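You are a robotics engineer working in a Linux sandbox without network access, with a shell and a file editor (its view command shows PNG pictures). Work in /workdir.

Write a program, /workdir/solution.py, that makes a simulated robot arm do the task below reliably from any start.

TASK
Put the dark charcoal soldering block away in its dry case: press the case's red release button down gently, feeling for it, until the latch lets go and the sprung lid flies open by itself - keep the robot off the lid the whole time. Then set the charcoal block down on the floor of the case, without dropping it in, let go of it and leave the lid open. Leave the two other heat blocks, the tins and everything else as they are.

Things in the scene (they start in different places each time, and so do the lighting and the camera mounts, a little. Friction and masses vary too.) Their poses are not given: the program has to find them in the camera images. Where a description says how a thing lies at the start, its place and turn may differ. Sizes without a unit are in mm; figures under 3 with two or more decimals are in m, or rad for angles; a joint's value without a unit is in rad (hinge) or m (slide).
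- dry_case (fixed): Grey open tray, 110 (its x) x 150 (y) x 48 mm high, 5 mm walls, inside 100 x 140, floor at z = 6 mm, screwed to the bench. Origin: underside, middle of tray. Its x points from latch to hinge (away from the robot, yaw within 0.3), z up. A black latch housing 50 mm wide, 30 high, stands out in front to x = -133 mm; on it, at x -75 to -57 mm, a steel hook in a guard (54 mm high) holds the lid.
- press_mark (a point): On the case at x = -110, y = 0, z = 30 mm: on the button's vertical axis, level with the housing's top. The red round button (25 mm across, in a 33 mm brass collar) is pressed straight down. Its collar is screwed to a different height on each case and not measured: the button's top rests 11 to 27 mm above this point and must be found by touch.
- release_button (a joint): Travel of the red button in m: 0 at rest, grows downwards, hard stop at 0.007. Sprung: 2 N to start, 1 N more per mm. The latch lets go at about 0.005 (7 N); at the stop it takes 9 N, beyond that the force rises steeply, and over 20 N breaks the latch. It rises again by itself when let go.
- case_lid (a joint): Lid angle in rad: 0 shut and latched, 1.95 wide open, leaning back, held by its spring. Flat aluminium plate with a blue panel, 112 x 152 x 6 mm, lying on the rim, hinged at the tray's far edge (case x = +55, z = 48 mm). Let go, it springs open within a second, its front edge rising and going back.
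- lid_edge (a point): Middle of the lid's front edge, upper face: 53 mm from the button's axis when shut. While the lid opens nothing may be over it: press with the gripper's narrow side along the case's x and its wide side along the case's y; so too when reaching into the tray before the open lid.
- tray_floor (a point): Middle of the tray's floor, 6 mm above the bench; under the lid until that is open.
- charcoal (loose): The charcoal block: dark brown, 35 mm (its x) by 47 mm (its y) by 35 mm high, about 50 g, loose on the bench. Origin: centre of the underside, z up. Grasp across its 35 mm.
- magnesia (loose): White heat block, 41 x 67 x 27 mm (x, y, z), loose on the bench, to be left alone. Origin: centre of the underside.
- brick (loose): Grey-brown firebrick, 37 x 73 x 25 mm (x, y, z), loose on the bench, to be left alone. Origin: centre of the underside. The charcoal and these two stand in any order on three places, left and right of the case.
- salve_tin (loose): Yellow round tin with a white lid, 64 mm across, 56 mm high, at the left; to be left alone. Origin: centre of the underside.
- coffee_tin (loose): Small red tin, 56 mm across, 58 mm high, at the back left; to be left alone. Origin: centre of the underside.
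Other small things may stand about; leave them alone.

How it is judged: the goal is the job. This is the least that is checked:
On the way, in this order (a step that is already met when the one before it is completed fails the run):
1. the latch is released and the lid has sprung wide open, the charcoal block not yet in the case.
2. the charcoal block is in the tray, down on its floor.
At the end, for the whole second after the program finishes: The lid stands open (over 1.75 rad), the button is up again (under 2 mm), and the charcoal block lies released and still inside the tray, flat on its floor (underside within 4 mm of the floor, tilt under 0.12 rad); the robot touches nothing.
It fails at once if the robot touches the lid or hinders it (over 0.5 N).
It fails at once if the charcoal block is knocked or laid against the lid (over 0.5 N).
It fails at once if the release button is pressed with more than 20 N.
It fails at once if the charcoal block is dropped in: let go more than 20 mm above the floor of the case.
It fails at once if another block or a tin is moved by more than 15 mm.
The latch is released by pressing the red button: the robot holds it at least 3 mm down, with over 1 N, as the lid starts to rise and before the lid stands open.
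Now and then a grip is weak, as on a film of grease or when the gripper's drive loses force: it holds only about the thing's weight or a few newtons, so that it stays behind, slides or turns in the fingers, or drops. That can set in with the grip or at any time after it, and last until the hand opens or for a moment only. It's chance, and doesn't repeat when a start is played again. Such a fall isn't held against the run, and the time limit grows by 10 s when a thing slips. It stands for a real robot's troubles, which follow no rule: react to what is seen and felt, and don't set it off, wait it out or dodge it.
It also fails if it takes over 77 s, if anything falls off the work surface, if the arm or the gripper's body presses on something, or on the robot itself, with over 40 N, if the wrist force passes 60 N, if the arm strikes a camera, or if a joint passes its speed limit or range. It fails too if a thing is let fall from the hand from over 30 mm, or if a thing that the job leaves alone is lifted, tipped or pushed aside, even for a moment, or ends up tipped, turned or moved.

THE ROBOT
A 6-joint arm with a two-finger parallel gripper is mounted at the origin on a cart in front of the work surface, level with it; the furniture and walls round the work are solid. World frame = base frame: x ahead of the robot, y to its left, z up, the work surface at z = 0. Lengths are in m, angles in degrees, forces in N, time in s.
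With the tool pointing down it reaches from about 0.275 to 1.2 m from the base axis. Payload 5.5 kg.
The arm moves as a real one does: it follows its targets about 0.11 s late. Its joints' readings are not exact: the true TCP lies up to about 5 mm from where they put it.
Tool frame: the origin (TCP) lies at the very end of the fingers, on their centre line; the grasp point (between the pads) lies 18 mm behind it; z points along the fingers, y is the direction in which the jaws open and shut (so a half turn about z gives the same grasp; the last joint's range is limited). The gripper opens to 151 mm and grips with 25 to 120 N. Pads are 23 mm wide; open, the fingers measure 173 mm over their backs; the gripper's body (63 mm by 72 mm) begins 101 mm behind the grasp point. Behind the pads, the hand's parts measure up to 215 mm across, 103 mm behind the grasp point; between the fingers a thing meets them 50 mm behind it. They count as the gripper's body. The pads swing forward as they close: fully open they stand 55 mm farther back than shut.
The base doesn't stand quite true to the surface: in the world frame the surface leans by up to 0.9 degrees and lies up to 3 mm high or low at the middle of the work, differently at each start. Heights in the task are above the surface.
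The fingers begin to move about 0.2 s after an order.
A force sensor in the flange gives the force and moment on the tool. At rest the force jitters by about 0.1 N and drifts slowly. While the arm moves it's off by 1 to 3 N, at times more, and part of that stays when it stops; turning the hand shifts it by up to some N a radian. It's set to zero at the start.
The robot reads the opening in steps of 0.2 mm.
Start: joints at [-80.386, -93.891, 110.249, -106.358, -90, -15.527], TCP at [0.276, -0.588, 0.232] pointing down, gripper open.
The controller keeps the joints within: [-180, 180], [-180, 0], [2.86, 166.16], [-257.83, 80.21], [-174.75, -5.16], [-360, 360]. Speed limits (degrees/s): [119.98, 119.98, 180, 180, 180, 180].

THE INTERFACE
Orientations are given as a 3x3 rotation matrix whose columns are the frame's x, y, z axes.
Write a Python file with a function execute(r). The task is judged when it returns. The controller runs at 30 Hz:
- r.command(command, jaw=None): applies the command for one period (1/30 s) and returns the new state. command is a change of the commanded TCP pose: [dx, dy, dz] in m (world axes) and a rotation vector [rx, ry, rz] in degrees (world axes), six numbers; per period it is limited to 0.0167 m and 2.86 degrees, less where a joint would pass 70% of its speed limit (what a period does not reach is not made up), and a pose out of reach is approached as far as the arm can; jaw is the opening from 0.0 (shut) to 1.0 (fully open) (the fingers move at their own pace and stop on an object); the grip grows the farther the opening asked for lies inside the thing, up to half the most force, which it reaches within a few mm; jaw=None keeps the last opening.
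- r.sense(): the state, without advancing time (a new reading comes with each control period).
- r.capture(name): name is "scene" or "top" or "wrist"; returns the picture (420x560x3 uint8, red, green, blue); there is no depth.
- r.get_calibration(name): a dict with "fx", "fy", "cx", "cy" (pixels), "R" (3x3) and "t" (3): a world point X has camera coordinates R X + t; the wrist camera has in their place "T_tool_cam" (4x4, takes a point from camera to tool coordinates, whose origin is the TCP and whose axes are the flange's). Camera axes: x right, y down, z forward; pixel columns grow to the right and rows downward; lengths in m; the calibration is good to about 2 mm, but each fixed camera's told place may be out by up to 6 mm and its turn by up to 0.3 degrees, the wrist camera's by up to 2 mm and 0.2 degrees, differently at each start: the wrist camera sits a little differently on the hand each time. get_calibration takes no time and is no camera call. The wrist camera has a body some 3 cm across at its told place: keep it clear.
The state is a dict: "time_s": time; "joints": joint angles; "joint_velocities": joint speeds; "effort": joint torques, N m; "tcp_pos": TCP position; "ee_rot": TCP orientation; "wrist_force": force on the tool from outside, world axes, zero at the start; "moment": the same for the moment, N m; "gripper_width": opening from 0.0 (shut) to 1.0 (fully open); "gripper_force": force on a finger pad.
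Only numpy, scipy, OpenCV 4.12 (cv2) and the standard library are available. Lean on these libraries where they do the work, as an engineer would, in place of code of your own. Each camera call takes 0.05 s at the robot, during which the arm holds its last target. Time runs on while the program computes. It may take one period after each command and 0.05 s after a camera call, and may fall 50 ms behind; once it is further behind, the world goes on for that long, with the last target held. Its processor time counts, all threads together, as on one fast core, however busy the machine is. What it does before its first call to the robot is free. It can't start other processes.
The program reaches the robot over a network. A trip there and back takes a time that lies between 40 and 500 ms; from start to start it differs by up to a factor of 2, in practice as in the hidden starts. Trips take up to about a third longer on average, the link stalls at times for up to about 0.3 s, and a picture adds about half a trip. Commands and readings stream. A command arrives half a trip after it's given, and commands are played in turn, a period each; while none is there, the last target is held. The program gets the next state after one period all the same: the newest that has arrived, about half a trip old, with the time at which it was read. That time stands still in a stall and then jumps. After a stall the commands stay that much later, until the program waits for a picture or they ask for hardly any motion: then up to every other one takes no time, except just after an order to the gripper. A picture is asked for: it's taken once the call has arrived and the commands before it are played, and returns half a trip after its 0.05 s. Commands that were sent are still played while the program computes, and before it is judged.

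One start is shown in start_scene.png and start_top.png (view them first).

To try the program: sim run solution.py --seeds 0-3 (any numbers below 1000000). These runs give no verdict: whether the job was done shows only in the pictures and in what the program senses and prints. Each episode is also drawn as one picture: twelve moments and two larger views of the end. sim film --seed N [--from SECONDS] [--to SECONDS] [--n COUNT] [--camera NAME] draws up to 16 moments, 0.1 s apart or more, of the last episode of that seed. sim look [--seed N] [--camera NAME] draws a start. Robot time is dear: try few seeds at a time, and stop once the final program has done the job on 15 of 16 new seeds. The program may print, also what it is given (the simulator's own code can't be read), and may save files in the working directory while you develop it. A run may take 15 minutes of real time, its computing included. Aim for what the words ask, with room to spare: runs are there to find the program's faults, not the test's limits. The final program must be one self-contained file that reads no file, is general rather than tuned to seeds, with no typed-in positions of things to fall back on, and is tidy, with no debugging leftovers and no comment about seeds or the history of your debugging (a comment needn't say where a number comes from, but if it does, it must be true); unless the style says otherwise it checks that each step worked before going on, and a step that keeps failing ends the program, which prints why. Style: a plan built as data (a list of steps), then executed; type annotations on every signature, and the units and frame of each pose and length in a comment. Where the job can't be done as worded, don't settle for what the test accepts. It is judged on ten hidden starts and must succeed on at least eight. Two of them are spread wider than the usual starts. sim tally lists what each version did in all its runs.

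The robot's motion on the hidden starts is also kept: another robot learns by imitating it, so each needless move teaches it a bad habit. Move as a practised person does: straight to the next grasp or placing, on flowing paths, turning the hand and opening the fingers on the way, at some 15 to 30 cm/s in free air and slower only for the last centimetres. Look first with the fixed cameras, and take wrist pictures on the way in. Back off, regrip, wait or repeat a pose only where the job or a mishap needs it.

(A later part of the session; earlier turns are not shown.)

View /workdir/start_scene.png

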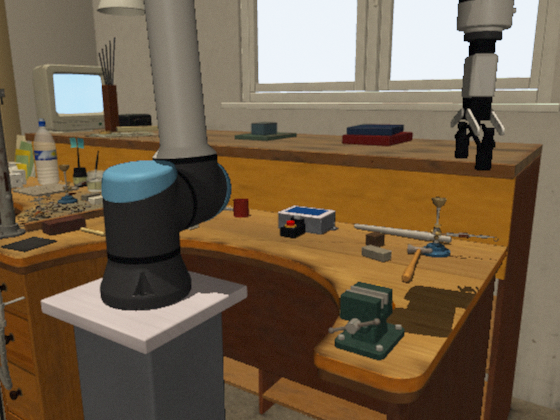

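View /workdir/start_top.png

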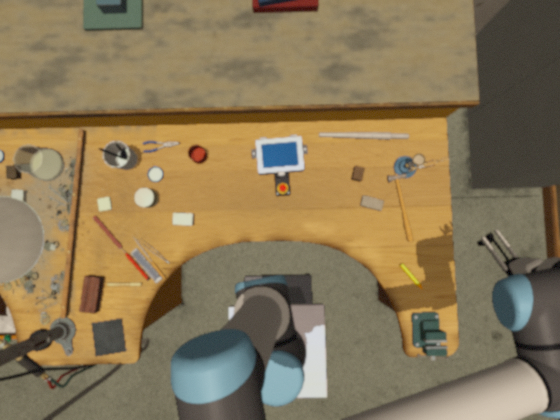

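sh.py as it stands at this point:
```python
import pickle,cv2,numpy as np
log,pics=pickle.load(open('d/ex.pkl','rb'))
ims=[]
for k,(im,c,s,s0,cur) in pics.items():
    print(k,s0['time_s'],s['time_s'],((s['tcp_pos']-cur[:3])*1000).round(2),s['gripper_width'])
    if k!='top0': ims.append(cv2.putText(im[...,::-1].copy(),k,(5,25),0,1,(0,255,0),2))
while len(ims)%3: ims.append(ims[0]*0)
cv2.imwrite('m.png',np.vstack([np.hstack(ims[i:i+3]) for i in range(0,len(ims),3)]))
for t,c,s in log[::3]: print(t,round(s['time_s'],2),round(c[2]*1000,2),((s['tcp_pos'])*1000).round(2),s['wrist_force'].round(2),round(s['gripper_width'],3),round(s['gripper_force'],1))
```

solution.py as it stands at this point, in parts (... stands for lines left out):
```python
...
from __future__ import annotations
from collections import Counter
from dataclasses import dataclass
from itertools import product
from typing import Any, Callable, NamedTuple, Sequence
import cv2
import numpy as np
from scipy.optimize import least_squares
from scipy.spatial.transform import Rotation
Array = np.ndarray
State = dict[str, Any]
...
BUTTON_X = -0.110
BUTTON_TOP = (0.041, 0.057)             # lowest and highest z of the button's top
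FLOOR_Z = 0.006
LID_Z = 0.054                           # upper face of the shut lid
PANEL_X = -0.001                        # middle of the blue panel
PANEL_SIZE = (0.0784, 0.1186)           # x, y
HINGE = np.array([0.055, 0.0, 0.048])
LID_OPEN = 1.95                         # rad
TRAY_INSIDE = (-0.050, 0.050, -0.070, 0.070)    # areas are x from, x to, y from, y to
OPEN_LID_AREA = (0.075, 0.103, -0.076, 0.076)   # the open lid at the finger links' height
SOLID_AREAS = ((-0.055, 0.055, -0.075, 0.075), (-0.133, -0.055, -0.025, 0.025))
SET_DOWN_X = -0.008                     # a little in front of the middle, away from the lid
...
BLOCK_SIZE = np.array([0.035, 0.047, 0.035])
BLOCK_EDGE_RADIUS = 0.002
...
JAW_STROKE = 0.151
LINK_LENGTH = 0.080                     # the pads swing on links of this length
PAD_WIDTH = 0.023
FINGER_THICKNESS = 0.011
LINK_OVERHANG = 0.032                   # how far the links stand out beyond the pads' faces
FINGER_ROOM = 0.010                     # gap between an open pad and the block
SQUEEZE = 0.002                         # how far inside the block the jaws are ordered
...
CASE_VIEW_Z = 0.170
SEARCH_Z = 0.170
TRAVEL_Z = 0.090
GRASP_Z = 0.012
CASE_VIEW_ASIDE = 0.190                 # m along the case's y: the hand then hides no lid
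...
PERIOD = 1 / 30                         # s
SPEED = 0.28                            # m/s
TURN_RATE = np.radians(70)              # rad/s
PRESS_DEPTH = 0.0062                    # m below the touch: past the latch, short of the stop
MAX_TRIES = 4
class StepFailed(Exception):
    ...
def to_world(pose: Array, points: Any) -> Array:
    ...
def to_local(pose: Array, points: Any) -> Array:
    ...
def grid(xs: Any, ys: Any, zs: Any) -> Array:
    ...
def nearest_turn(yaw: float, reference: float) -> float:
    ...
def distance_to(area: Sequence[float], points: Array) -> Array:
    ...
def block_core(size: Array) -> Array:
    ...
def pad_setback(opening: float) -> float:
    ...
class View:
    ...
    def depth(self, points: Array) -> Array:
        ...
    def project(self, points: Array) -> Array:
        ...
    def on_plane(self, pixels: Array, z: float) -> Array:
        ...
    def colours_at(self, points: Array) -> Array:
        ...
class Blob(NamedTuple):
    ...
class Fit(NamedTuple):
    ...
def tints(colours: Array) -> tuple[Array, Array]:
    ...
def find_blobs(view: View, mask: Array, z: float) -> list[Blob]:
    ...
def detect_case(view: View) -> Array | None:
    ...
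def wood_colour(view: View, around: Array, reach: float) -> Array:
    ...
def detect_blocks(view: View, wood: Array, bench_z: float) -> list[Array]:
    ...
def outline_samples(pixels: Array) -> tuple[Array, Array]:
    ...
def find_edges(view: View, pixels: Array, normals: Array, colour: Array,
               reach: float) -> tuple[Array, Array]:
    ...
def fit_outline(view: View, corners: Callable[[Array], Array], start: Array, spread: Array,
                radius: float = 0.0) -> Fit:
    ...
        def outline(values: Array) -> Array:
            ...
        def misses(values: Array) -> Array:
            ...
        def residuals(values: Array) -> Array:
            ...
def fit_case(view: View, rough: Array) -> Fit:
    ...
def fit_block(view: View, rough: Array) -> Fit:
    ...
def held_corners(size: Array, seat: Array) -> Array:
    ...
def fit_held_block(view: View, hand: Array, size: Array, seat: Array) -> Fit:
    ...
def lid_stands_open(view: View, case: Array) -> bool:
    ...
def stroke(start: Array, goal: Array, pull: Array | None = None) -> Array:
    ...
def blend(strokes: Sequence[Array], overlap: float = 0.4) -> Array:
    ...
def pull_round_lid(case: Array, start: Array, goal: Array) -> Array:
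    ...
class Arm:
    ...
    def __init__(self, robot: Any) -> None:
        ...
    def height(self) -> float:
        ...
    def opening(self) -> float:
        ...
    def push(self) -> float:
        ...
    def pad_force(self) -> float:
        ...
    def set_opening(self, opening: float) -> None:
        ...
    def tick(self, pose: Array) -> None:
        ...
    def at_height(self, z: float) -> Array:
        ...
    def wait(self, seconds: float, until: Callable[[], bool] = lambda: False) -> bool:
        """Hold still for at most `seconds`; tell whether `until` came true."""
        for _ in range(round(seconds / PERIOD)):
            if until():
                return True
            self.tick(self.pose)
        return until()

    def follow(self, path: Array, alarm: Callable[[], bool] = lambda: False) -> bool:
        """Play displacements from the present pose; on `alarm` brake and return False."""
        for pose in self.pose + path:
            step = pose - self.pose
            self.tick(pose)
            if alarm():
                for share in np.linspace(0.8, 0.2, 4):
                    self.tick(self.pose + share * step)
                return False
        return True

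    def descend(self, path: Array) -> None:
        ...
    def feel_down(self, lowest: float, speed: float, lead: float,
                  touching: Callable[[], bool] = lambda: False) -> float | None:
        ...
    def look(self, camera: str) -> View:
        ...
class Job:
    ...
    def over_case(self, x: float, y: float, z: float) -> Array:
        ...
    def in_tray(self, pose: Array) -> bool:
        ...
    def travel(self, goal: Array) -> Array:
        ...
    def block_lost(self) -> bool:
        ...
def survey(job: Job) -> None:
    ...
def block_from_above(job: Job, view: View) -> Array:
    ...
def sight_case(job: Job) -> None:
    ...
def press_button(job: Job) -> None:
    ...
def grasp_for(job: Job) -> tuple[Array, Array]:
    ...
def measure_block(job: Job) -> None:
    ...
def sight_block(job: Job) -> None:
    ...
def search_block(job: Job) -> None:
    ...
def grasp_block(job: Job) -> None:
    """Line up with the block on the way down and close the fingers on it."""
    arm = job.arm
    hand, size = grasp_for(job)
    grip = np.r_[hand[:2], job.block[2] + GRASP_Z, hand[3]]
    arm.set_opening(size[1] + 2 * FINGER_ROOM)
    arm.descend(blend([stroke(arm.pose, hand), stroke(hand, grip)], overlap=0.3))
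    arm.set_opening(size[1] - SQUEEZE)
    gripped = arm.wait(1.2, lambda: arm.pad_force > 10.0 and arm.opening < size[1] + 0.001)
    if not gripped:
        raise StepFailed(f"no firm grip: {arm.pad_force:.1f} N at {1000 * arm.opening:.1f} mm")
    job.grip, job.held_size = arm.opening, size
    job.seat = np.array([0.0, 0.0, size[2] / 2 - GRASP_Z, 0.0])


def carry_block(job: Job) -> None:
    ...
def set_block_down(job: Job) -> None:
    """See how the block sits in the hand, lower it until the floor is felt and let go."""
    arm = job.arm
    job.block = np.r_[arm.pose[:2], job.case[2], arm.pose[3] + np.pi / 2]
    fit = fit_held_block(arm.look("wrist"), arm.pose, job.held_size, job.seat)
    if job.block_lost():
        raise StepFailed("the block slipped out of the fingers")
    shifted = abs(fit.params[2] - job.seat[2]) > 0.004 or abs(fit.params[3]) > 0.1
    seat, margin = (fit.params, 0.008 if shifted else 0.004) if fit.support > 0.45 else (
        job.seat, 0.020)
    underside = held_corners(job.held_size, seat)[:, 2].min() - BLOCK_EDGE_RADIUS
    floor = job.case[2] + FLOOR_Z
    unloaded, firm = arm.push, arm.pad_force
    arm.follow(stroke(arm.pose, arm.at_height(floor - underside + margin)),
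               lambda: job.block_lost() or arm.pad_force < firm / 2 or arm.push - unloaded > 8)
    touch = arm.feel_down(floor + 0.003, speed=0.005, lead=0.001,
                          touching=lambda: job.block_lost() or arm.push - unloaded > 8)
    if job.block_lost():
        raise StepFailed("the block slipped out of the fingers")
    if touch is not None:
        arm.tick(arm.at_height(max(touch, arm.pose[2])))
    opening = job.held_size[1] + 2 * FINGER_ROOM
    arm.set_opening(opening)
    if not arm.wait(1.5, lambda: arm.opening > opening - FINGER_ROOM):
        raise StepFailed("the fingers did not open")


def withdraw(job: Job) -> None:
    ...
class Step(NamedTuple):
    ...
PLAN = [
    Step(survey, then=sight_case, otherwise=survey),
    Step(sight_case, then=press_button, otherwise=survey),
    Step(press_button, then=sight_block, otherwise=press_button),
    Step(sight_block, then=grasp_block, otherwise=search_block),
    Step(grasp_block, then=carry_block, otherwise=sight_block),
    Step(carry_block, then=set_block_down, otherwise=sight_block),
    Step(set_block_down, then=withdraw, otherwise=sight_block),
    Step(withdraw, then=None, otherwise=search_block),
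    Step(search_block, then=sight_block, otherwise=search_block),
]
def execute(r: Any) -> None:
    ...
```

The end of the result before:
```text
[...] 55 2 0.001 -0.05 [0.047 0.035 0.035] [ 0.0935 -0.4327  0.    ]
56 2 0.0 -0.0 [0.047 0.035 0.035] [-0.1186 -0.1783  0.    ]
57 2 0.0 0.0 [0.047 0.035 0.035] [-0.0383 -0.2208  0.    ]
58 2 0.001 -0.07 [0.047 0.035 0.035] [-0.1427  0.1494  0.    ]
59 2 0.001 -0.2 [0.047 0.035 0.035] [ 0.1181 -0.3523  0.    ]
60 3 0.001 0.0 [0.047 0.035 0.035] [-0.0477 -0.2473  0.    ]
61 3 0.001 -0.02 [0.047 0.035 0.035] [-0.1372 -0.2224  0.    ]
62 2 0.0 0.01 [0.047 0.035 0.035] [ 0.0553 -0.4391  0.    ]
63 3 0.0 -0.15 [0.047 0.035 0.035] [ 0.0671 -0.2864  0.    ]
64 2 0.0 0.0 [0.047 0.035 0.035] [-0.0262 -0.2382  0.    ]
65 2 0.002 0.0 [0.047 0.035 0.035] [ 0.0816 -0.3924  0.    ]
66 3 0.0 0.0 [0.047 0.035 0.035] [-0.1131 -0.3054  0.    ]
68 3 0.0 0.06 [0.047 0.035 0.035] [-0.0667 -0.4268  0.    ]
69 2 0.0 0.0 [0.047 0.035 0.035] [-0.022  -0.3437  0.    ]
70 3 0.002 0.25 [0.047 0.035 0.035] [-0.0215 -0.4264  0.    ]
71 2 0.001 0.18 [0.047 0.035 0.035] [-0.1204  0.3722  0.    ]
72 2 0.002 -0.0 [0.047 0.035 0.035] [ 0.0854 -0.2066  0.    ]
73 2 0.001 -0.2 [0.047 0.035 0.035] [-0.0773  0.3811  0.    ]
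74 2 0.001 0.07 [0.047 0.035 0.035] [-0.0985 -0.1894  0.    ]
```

```bash
cd /workdir; python3 - <<'E'
s=open('solution.py').read()
s=s.replace('''    gripped = arm.wait(1.2, lambda: arm.pad_force > 10.0 and arm.opening < size[1] + 0.001)
    if not gripped:
        raise StepFailed(f"no firm grip: {arm.pad_force:.1f} N at {1000 * arm.opening:.1f} mm")
''','''    if not arm.wait(1.2, lambda: arm.pad_force > 10.0 and arm.opening < size[1] + 0.001):
        reason = f"no firm grip: {arm.pad_force:.1f} N at {1000 * arm.opening:.1f} mm"
        arm.let_go(size[1])
        raise StepFailed(reason)
''')
s=s.replace('''    opening = job.held_size[1] + 2 * FINGER_ROOM
    arm.set_opening(opening)
    if not arm.wait(1.5, lambda: arm.opening > opening - FINGER_ROOM):
''','''    if not arm.let_go(job.held_size[1]):
''')
s=s.replace('''    def follow(self''','''    def let_go(self, width: float) -> bool:
        """Open the fingers off a thing of this width (m); tell whether they are clear of it."""
        self.set_opening(width + 2 * FINGER_ROOM)
        return self.wait(1.5, lambda: self.opening > width + FINGER_ROOM)

    def follow(self''')
open('solution.py','w').write(s)
E
cat > dev.sh <<'E'
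cat solution.py rec.py > dev.py; sim run dev.py --seeds $1
E
cat > sh.py <<'E'
import pickle,cv2,numpy as np,sys,glob,os
import solution as S
fn=sys.argv[1] if sys.argv[1]!='last' else max(glob.glob('d/r*'),key=os.path.getmtime)
log,pics,ev=pickle.load(open(fn,'rb'))
ims=[]
for i,(c,st,im,K,R,t,pose) in enumerate(pics):
    v=S.View(im,K,R,t);o=cv2.resize(im[...,::-1],None,fx=1.2,fy=1.2)
    for n,k,a,f in ev:
        if k!=i: continue
        if n=='fit_case': p=S.to_world(f[0],S.grid((-0.5, 0.5), (-0.5, 0.5), [0.0]) * (*S.PANEL_SIZE, 0) + (S.PANEL_X, 0, S.LID_Z));p=np.r_[p,S.to_world(f[0],[(-.11,0,.041),(-.11,0,.057),(-.057,.076,.054),(-.057,-.076,.054),(.055,.076,.054),(.055,-.076,.054)])]
        elif n=='fit_block': p=S.to_world(f[0],S.block_core(S.BLOCK_SIZE)+(0,0,.0175))
        else: p=S.to_world(a[0],S.held_corners(a[1],f[0]))
        for q in v.project(p): cv2.circle(o,tuple(((q+.5)*1.2-.5).round().astype(int).tolist()),1,(0,255,0),-1)
    ims.append(cv2.putText(o,st,(5,25),0,.8,(0,255,0),2))
while len(ims)%3: ims.append(ims[0]*0)
cv2.imwrite('m.png',np.vstack([np.hstack(ims[i:i+3]) for i in range(0,len(ims),3)]))
np.set_printoptions(suppress=True)
for c,j,s,st in log:
    if st in sys.argv[2:]: print(st[:5],round(s['time_s'],2),round(c[2]*1000,2),round(s['tcp_pos'][2]*1000,2),s['wrist_force'].round(1),round(s['gripper_width']*151,1),round(s['gripper_force'],1))
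E
sh dev.sh 0; python3 sh.py last press_button grasp_block set_block_down
```

View /workdir/m.png

```text
seed 0: ran (17.6 s, 0.13 s of it while the program computed)
  peaks (forces smoothed over 0.04 s; joint_speed as a share of its limit): {'wrist_N': 9.9, 'joint_speed': 0.52}
  printed:
    survey 0.0 | sight_case 0.09 |    fit_case [543.4 -19.7   1.5 -17. ] 0.98 0.036s
    press_button 2.68 |    feel from 63.5 touch 54.8 dt 0.79 pad 2.4
    sight_block 5.86 |    fit_block [518.7 343.   -3.1 107.6] 1.0 0.044s
    grasp_block 7.98 | carry_block 9.29 | set_block_down 11.62 |    fit_held_block [ 1.6 -1.6  8.5  0.7] 1.0 0.047s
       feel from 20.8 touch 11.2 dt 2.17 pad 33.7
    withdraw 15.15 |    fit_block [535.2 -16.5  -0.8  73.8] 0.98 0.032s
    Done: the charcoal block lies in the open case.
    d/r56224686956.pkl
seed 0 drawn, picture: /workdir/pics/film_4_0.png
1 run
press 2.72 -0.01 170.02 [  3.7 -15.6  -0.5] 0.0 0.0
press 2.75 -0.05 170.01 [  3.6 -15.9  -0.4] 0.0 0.0
press 2.78 -0.13 170.0 [  3.9 -16.   -0.7] 0.0 0.0
press 2.83 -0.28 170.0 [  3.6 -16.1  -0.3] 0.0 0.0
press 2.85 -0.48 169.98 [  3.5 -16.3  -0.2] 0.0 0.0
press 2.88 -0.74 169.93 [  3.6 -16.5  -0.1] -0.0 0.0
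press 2.92 -1.06 169.76 [  4.  -16.5  -0.2] -0.0 0.0
press 2.95 -1.41 169.56 [  3.8 -16.5   0.4] -0.0 0.0
press 2.98 -1.78 169.16 [  3.4 -17.1   0.4] -0.0 0.0
press 3.02 -2.16 168.51 [  3.  -18.    0.8] -0.0 0.0
press 3.05 -2.51 167.58 [  3.5 -17.7   0.8] -0.0 0.0
press 3.08 -2.82 166.31 [  3.7 -16.6   0.8] -0.0 0.0
press 3.12 -3.09 164.73 [  3.6 -17.3   0.1] -0.0 0.0
press 3.15 -3.29 162.81 [  3.6 -17.2   0.1] -0.0 0.0
press 3.18 -3.43 160.52 [  3.1 -17.8   0. ] -0.0 0.0
press 3.22 -3.52 157.91 [  3.  -18.    1.1] -0.0 0.0
press 3.25 -3.56 155.02 [  3.5 -17.2   0.8] -0.0 0.0
press 3.28 -3.57 151.87 [  3.9 -17.   -0.1] -0.0 0.0
press 3.32 -3.57 148.52 [  4.3 -18.    0. ] -0.0 0.0
press 3.35 -3.57 145.14 [  3.2 -17.6   0.3] -0.0 0.0
press 3.38 -3.57 141.66 [  3.4 -16.3  -0.6] 0.0 0.0
press 3.42 -3.57 138.18 [  2.4 -16.4   0.6] -0.0 0.0
press 3.45 -3.56 134.65 [  3.2 -16.    1. ] 0.0 0.0
press 3.48 -3.52 131.05 [  3.7 -15.   -0.6] 0.0 0.0
press 3.52 -3.43 126.58 [  4.4 -15.9  -0.9] 0.0 0.0
press 3.55 -3.29 123.91 [  4.1 -16.8  -1.1] 0.0 0.0
press 3.58 -3.09 120.35 [  3.7 -16.   -0.2] 0.0 0.0
press 3.62 -2.89 116.85 [  3.2 -16.   -1.3] 0.0 0.0
press 3.65 -2.83 113.41 [  3.  -15.5  -0.9] 0.0 0.0
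press 3.68 -2.99 110.07 [  3.9 -15.6  -0.2] 0.0 0.0
press 3.73 -3.37 106.13 [  2.8 -15.2  -0.2] 0.0 0.0
press 3.75 -3.83 103.87 [  3.9 -14.9  -0.6] 0.0 0.0
press 3.78 -4.22 100.88 [  4.1 -15.1   0.8] 0.0 0.0
press 3.82 -4.43 97.82 [  5.2 -14.6   0.3] 0.0 0.0
press 3.85 -4.35 94.52 [  4.6 -14.8   0.8] 0.0 0.0
press 3.88 -3.96 90.9 [  4.8 -14.8   0.4] 0.0 0.0
press 3.92 -3.3 86.95 [  4.3 -14.5  -0.4] 0.0 0.0
press 3.95 -2.47 82.72 [  3.9 -14.4  -0.4] 0.0 0.0
press 3.98 -1.59 78.56 [  3.4 -14.8   0.3] 0.0 0.0
press 4.02 -0.84 74.67 [  3.5 -14.3  -0.4] 0.0 0.0
press 4.05 -0.32 71.29 [  4.  -15.4  -1. ] 0.0 0.0
press 4.09 -0.07 67.85 [  3.8 -15.7  -1.2] 0.0 0.0
press 4.12 0.0 66.36 [  4.1 -16.2  -1.2] 0.0 0.0
press 4.15 -0.5 64.97 [  3.7 -15.7  -1. ] -0.0 0.0
press 4.18 -0.5 64.18 [  3.7 -16.   -0.8] 0.0 0.0
press 4.22 -0.5 63.81 [  4.  -15.7   0.1] 0.0 0.0
press 4.25 -0.5 63.5 [  4.  -15.9   0.3] 0.0 0.0
press 4.28 -0.5 63.16 [  3.9 -15.8  -0.1] 0.0 0.0
press 4.32 -0.5 62.74 [  3.8 -15.6  -0.1] 0.0 0.0
press 4.35 -0.5 62.29 [  3.6 -16.1  -0.4] 0.0 0.0
press 4.38 -0.5 61.81 [  3.2 -15.8  -0.2] 0.0 0.0
press 4.42 -0.5 61.31 [  3.4 -15.5  -0.2] 0.0 0.0
press 4.45 -0.5 60.82 [  3.8 -15.6  -0.3] 0.0 0.0
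press 4.48 -0.5 60.33 [  3.6 -15.6  -0. ] 0.0 0.0
press 4.52 -0.5 59.83 [  3.7 -15.9  -0.1] 0.0 0.0
press 4.55 -0.5 59.33 [  3.9 -15.5   0. ] 0.0 0.0
press 4.58 -0.5 58.83 [  3.8 -15.8   0. ] 0.0 0.0
press 4.62 -0.5 58.33 [  3.4 -16.   -0. ] 0.0 0.0
press 4.65 -0.5 57.83 [  3.7 -15.8  -0.1] -0.0 0.0
press 4.68 -0.5 57.33 [  3.3 -16.2   0.3] 0.0 0.0
press 4.72 -0.5 56.83 [  3.6 -15.8   0.2] 0.0 0.0
press 4.75 -0.5 56.33 [  3.6 -16.2   0.3] 0.0 0.0
press 4.78 -0.5 55.83 [  3.5 -16.   -0.3] 0.0 0.0
press 4.82 -0.5 55.33 [  3.7 -15.8  -0.2] 0.0 0.0
press 4.85 -0.5 54.82 [  3.7 -16.2  -0.2] 0.0 0.0
press 4.88 -0.5 54.35 [  2.  -15.    5.1] 0.0 2.4
press 4.92 -0.05 53.91 [  1.4 -14.6   5.3] 0.0 2.6
press 4.95 -0.18 53.44 [  0.9 -14.4   5.6] 0.0 2.9
press 4.98 -0.36 52.98 [  1.  -14.5   5.9] 0.0 3.1
press 5.02 -0.51 52.6 [  0.7 -14.7   6. ] 0.0 3.1
press 5.05 -0.61 52.33 [  0.4 -14.6   6.5] 0.0 3.2
press 5.08 -0.61 52.05 [  0.2 -14.4   6.8] 0.0 3.4
press 5.12 -0.51 51.61 [ -0.9 -14.3   7.4] 0.0 3.7
press 5.15 -0.36 51.28 [ -1.1 -14.3   7.7] 0.0 3.9
press 5.19 -0.18 50.65 [ -1.1 -14.5   8.8] 0.0 4.3
press 5.22 -0.05 50.26 [ -0.7 -14.3   9.4] 0.0 4.5
press 5.25 0.0 49.78 [  0.1 -14.9   7.3] 0.0 3.7
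press 5.28 0.0 49.38 [  0.4 -14.4   7.3] 0.0 3.8
press 5.32 0.0 49.12 [  0.2 -14.2   7.2] 0.0 3.8
press 5.35 0.0 48.96 [  0.2 -13.8   7.7] 0.0 3.8
press 5.38 0.0 48.89 [  0.2 -13.9   7.6] 0.0 3.8
press 5.42 0.0 48.85 [ -0.  -13.9   7.4] 0.0 3.8
press 5.57 0.0 48.81 [ -0.1 -14.1   7.5] 0.0 3.8
press 5.6 0.0 48.81 [ -0.2 -14.2   7.4] 0.0 3.8
press 5.63 0.0 48.81 [ -0.1 -14.1   7.6] 0.0 3.8
press 5.67 0.0 48.81 [ -0.1 -14.    7.7] 0.0 3.8
press 5.7 0.0 48.81 [ -0.3 -13.9   7.5] 0.0 3.8
press 5.73 0.0 48.81 [ -0.1 -14.    7.8] 0.0 3.8
grasp 8.02 0.0 91.52 [  6.7 -11.6  -0.1] 55.1 0.0
grasp 8.05 -0.03 91.53 [  6.9 -11.3  -0.4] 55.1 0.0
grasp 8.08 -0.13 91.53 [  6.9 -11.5  -0.2] 55.1 0.0
grasp 8.12 -0.35 91.54 [  6.6 -11.5  -0.1] 55.1 0.0
grasp 8.15 -0.71 91.52 [  6.5 -11.7  -0.1] 55.1 0.0
grasp 8.18 -1.24 91.48 [  6.5 -11.7   0.1] 55.1 0.0
grasp 8.22 -1.91 91.34 [  6.2 -11.7   0.4] 55.1 0.0
grasp 8.25 -2.72 91.03 [  6.5 -12.2   0.5] 55.1 0.0
grasp 8.28 -3.63 90.42 [  6.8 -11.5   0.5] 55.1 0.0
grasp 8.32 -4.59 89.37 [  6.6 -11.6   1.1] 55.1 0.0
grasp 8.35 -5.53 87.74 [  6.3 -12.1   1.7] 55.1 0.0
grasp 8.38 -6.33 85.38 [  6.4 -11.4   1.9] 55.1 0.0
grasp 8.42 -6.92 82.16 [  6.5 -11.4   2. ] 55.1 0.0
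grasp 8.45 -7.24 78.05 [  6.1 -11.4   2. ] 55.1 0.0
grasp 8.49 -7.24 71.68 [  6.5 -11.1   2. ] 55.1 0.0
grasp 8.52 -6.92 67.32 [  6.1 -10.9   1.3] 55.1 0.0
grasp 8.55 -6.33 60.93 [  7.  -11.9   0.6] 55.1 0.0
grasp 8.58 -5.53 54.1 [  6.9 -11.4  -0.5] 55.1 0.0
grasp 8.62 -4.59 47.11 [  7.  -12.8  -0.7] 55.1 0.0
grasp 8.65 -3.63 40.25 [  6.7 -13.3  -1.6] 55.1 0.0
grasp 8.68 -2.72 33.79 [  6.8 -12.1  -1.8] 55.1 0.0
grasp 8.72 -1.91 27.96 [  7.  -11.8  -0.3] 55.1 0.0
grasp 8.75 -1.24 22.93 [  7.6 -11.2  -1.2] 55.1 0.0
grasp 8.79 -0.71 17.92 [  7.4 -11.4  -1.5] 55.1 0.0
grasp 8.82 -0.35 15.6 [  6.5 -11.1  -2. ] 55.1 0.0
grasp 8.85 -0.13 13.09 [  6.1 -11.6  -0.5] 55.1 0.6
grasp 8.88 -0.03 11.45 [  7.2 -13.8   5.5] 55.1 2.4
grasp 8.92 0.0 10.46 [  6.9 -13.    3.9] 55.1 1.6
grasp 8.96 0.0 9.71 [  6.9 -13.7   4.9] 55.1 2.0
grasp 8.98 0.0 9.48 [  6.7 -13.6   5. ] 55.1 1.9
grasp 9.02 0.0 9.31 [  6.7 -13.5   5.2] 55.1 1.9
grasp 9.05 0.0 9.24 [  6.2 -13.9   5.6] 55.1 2.1
grasp 9.09 0.0 9.24 [  5.8 -13.8   6. ] 55.1 2.1
grasp 9.12 0.0 9.23 [  6.5 -13.5   4.7] 55.1 1.7
grasp 9.15 0.0 9.22 [  6.9 -11.5   0.6] 53.6 0.0
grasp 9.18 0.0 9.07 [  6.4 -11.7   0.1] 48.7 0.0
grasp 9.22 0.0 8.98 [  6.4 -11.9  -0. ] 43.4 0.0
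grasp 9.26 0.0 8.92 [  6.5 -12.    0.1] 36.7 0.0
grasp 9.29 0.0 9.04 [  8.4 -11.3   2.7] 34.1 30.0
set_b 11.82 -0.03 91.51 [  3.8 -15.8  -0.8] 33.9 33.1
set_b 11.85 -0.12 91.51 [  3.7 -15.7  -0.6] 33.9 33.1
set_b 11.88 -0.33 91.51 [  3.7 -15.6  -0.7] 33.9 33.1
set_b 11.92 -0.69 91.5 [  4.  -15.6  -0.6] 33.9 33.1
set_b 11.95 -1.19 91.46 [  4.1 -15.6  -0.7] 33.9 33.1
set_b 11.98 -1.84 91.32 [  4.  -15.6  -0.3] 33.9 33.1
set_b 12.02 -2.62 91.01 [  3.8 -15.9  -0.4] 33.9 33.1
set_b 12.05 -3.5 90.42 [  3.6 -15.6  -0.3] 33.9 33.1
set_b 12.08 -4.4 89.4 [  3.9 -15.6   0.5] 33.9 33.1
set_b 12.12 -5.22 87.8 [  4.  -15.8   0.9] 33.9 33.1
set_b 12.15 -5.89 85.46 [  4.5 -15.9   0.7] 33.9 33.1
set_b 12.18 -6.32 82.41 [  4.  -15.7   1.3] 33.9 33.1
set_b 12.22 -6.46 78.46 [  3.5 -16.1   1.4] 33.9 33.1
set_b 12.25 -6.32 73.81 [  3.7 -14.8   0.9] 33.9 33.1
set_b 12.28 -5.89 68.48 [  3.9 -15.6   0.3] 33.9 33.1
set_b 12.32 -5.22 62.62 [  4.  -15.4  -0.1] 33.9 33.1
set_b 12.35 -4.4 56.47 [  4.3 -15.1  -0.7] 33.9 33.1
set_b 12.38 -3.5 50.3 [  3.2 -15.3  -1.3] 33.9 33.1
set_b 12.42 -2.62 44.4 [  2.6 -14.6  -1.2] 33.9 33.1
set_b 12.45 -1.84 38.99 [  2.4 -15.6  -0.7] 33.9 33.1
set_b 12.48 -1.19 34.25 [  3.4 -15.   -1.3] 33.9 33.1
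set_b 12.52 -0.69 30.34 [  3.5 -14.9  -2.1] 33.9 33.1
set_b 12.55 -0.33 27.2 [  3.5 -15.1  -1.1] 33.9 33.1
set_b 12.58 -0.12 24.81 [  3.8 -15.4  -1.8] 33.9 33.1
set_b 12.62 -0.03 23.18 [  3.5 -15.6  -1. ] 33.9 33.1
set_b 12.66 0.0 21.85 [  3.9 -15.8  -0.8] 33.9 33.1
set_b 12.69 0.0 21.26 [  3.5 -15.9  -0.9] 33.9 33.1
set_b 12.72 -0.17 21.01 [  3.6 -15.7  -0.9] 33.9 33.1
set_b 12.75 -0.17 20.84 [  3.5 -15.8  -0.3] 33.9 33.1
set_b 12.78 -0.17 20.76 [  3.7 -15.6  -0.2] 33.9 33.1
set_b 12.82 -0.17 20.7 [  3.8 -15.6  -0.4] 33.9 33.1
set_b 12.85 -0.17 20.62 [  3.7 -15.7  -0.2] 33.9 33.1
set_b 12.88 -0.17 20.49 [  3.7 -15.6  -0.1] 33.9 33.1
set_b 12.92 -0.17 20.36 [  3.7 -15.9  -0.4] 33.9 33.1
set_b 12.96 -0.17 20.16 [  3.9 -15.9  -0. ] 33.9 33.1
set_b 12.98 -0.17 20.03 [  3.8 -15.9  -0.1] 33.9 33.1
set_b 13.02 -0.17 19.87 [  4.1 -16.   -0.3] 33.9 33.1
set_b 13.05 -0.17 19.71 [  3.9 -15.9  -0.2] 33.9 33.1
set_b 13.08 -0.17 19.54 [  4.1 -15.7  -0. ] 33.9 33.1
set_b 13.12 -0.17 19.37 [  3.8 -15.7  -0.2] 33.9 33.1
set_b 13.15 -0.17 19.2 [  4.1 -15.9  -0.3] 33.9 33.1
set_b 13.18 -0.17 19.04 [  3.7 -15.6  -0.2] 33.9 33.1
set_b 13.22 -0.17 18.87 [  3.7 -15.9  -0.2] 33.9 33.1
set_b 13.25 -0.17 18.71 [  3.7 -15.8  -0.3] 33.9 33.1
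set_b 13.28 -0.17 18.54 [  3.6 -16.1  -0.5] 33.9 33.1
set_b 13.32 -0.17 18.33 [  3.5 -16.1  -0.4] 33.9 33.1
set_b 13.35 -0.17 18.2 [  3.6 -15.9  -0.1] 33.9 33.1
set_b 13.38 -0.17 18.04 [  3.6 -15.8  -0.5] 33.9 33.1
set_b 13.42 -0.17 17.87 [  3.4 -15.6  -0.2] 33.9 33.1
set_b 13.45 -0.17 17.7 [  3.2 -15.5  -0. ] 33.9 33.1
set_b 13.48 -0.17 17.54 [  3.1 -15.5  -0.3] 33.9 33.1
set_b 13.53 -0.17 17.33 [  3.4 -15.6  -0.2] 33.9 33.1
set_b 13.55 -0.17 17.21 [  3.4 -15.5  -0.4] 33.9 33.1
set_b 13.58 -0.17 17.04 [  3.5 -15.7  -0.2] 33.9 33.1
set_b 13.62 -0.17 16.87 [  3.5 -15.7  -0.4] 33.9 33.1
set_b 13.65 -0.17 16.71 [  3.4 -15.8  -0.5] 33.9 33.1
set_b 13.68 -0.17 16.54 [  3.8 -15.8  -0.3] 33.9 33.1
set_b 13.72 -0.17 16.37 [  3.5 -15.8  -0.5] 33.9 33.1
set_b 13.75 -0.17 16.21 [  3.6 -15.8  -0.3] 33.9 33.1
set_b 13.78 -0.17 16.04 [  3.7 -15.7  -0.3] 33.9 33.1
set_b 13.82 -0.17 15.87 [  3.8 -16.   -0.4] 33.9 33.1
set_b 13.85 -0.17 15.71 [  3.6 -15.7  -0.2] 33.9 33.1
set_b 13.88 -0.17 15.54 [  3.6 -15.7  -0.4] 33.9 33.1
set_b 13.92 -0.17 15.38 [  3.3 -15.8  -0.3] 33.9 33.1
set_b 13.95 -0.17 15.21 [  3.1 -15.6  -0.2] 33.9 33.1
set_b 13.99 -0.17 15.0 [  3.4 -15.6   0.1] 33.9 33.1
set_b 14.02 -0.17 14.87 [  3.5 -15.6  -0.2] 33.9 33.1
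set_b 14.05 -0.17 14.71 [  3.3 -15.4  -0.3] 33.9 33.1
set_b 14.08 -0.17 14.54 [  3.5 -15.5  -0.1] 33.9 33.1
set_b 14.12 -0.17 14.37 [  3.7 -15.8  -0.1] 33.9 33.1
set_b 14.15 -0.17 14.21 [  3.5 -15.3  -0.3] 33.9 33.1
set_b 14.18 -0.17 14.04 [  3.6 -15.6  -0.1] 33.9 33.1
set_b 14.22 -0.17 13.87 [  3.6 -15.8  -0.2] 33.9 33.1
set_b 14.25 -0.17 13.71 [  3.5 -15.7  -0.1] 33.9 33.1
set_b 14.28 -0.17 13.54 [  3.5 -15.7  -0.3] 33.9 33.1
set_b 14.32 -0.17 13.38 [  3.4 -15.6  -0.2] 33.9 33.1
set_b 14.35 -0.17 13.2 [  3.6 -15.8  -0.3] 33.9 33.1
set_b 14.39 -0.17 13.0 [  3.6 -15.8  -0.3] 33.9 33.1
set_b 14.42 -0.17 12.87 [  3.7 -15.6  -0.1] 33.9 33.1
set_b 14.45 -0.17 12.71 [  3.5 -15.9  -0.3] 33.9 33.1
set_b 14.48 -0.17 12.54 [  3.6 -15.8  -0.2] 33.9 33.1
set_b 14.52 -0.17 12.37 [  3.6 -15.7  -0.2] 33.9 33.1
set_b 14.55 -0.17 12.21 [  3.5 -15.9  -0.3] 33.9 33.1
set_b 14.59 -0.17 12.0 [  3.6 -15.7  -0.6] 33.9 33.1
set_b 14.62 -0.17 11.87 [  3.6 -16.   -0.3] 33.9 33.1
set_b 14.65 -0.17 11.7 [  3.6 -16.   -0.4] 33.9 33.1
set_b 14.68 -0.17 11.54 [  3.6 -15.7  -0.5] 33.9 33.1
set_b 14.72 -0.17 11.37 [  3.6 -15.9  -0.4] 33.9 33.1
set_b 14.76 -0.1 11.17 [  3.5 -15.9   1.9] 33.9 33.4
set_b 14.78 0.0 11.11 [  2.5 -15.4   4.8] 33.9 33.7
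set_b 14.82 0.63 11.05 [  2.2 -15.3   7.6] 33.9 34.1
set_b 14.85 0.0 11.03 [  2.1 -15.4   8.9] 33.9 34.2
set_b 14.88 0.0 11.05 [  2.3 -15.4   8.1] 33.9 34.2
set_b 14.92 0.0 11.13 [  3.4 -15.8   4. ] 33.9 33.6
set_b 14.96 0.0 11.22 [  3.9 -15.8   0.9] 33.9 33.2
set_b 14.98 0.0 11.24 [  3.6 -15.8   0.3] 33.9 33.2
set_b 15.02 0.0 11.23 [  3.6 -15.9   0.4] 33.9 33.2
set_b 15.05 0.0 11.23 [  3.8 -16.    0.6] 33.9 33.2
set_b 15.08 0.0 11.23 [  3.5 -15.4   0. ] 35.4 0.0
set_b 15.12 0.0 11.2 [  3.5 -15.8   0.1] 40.3 0.0
set_b 15.15 0.0 11.18 [  3.3 -15.8   0.1] 45.6 0.0
```

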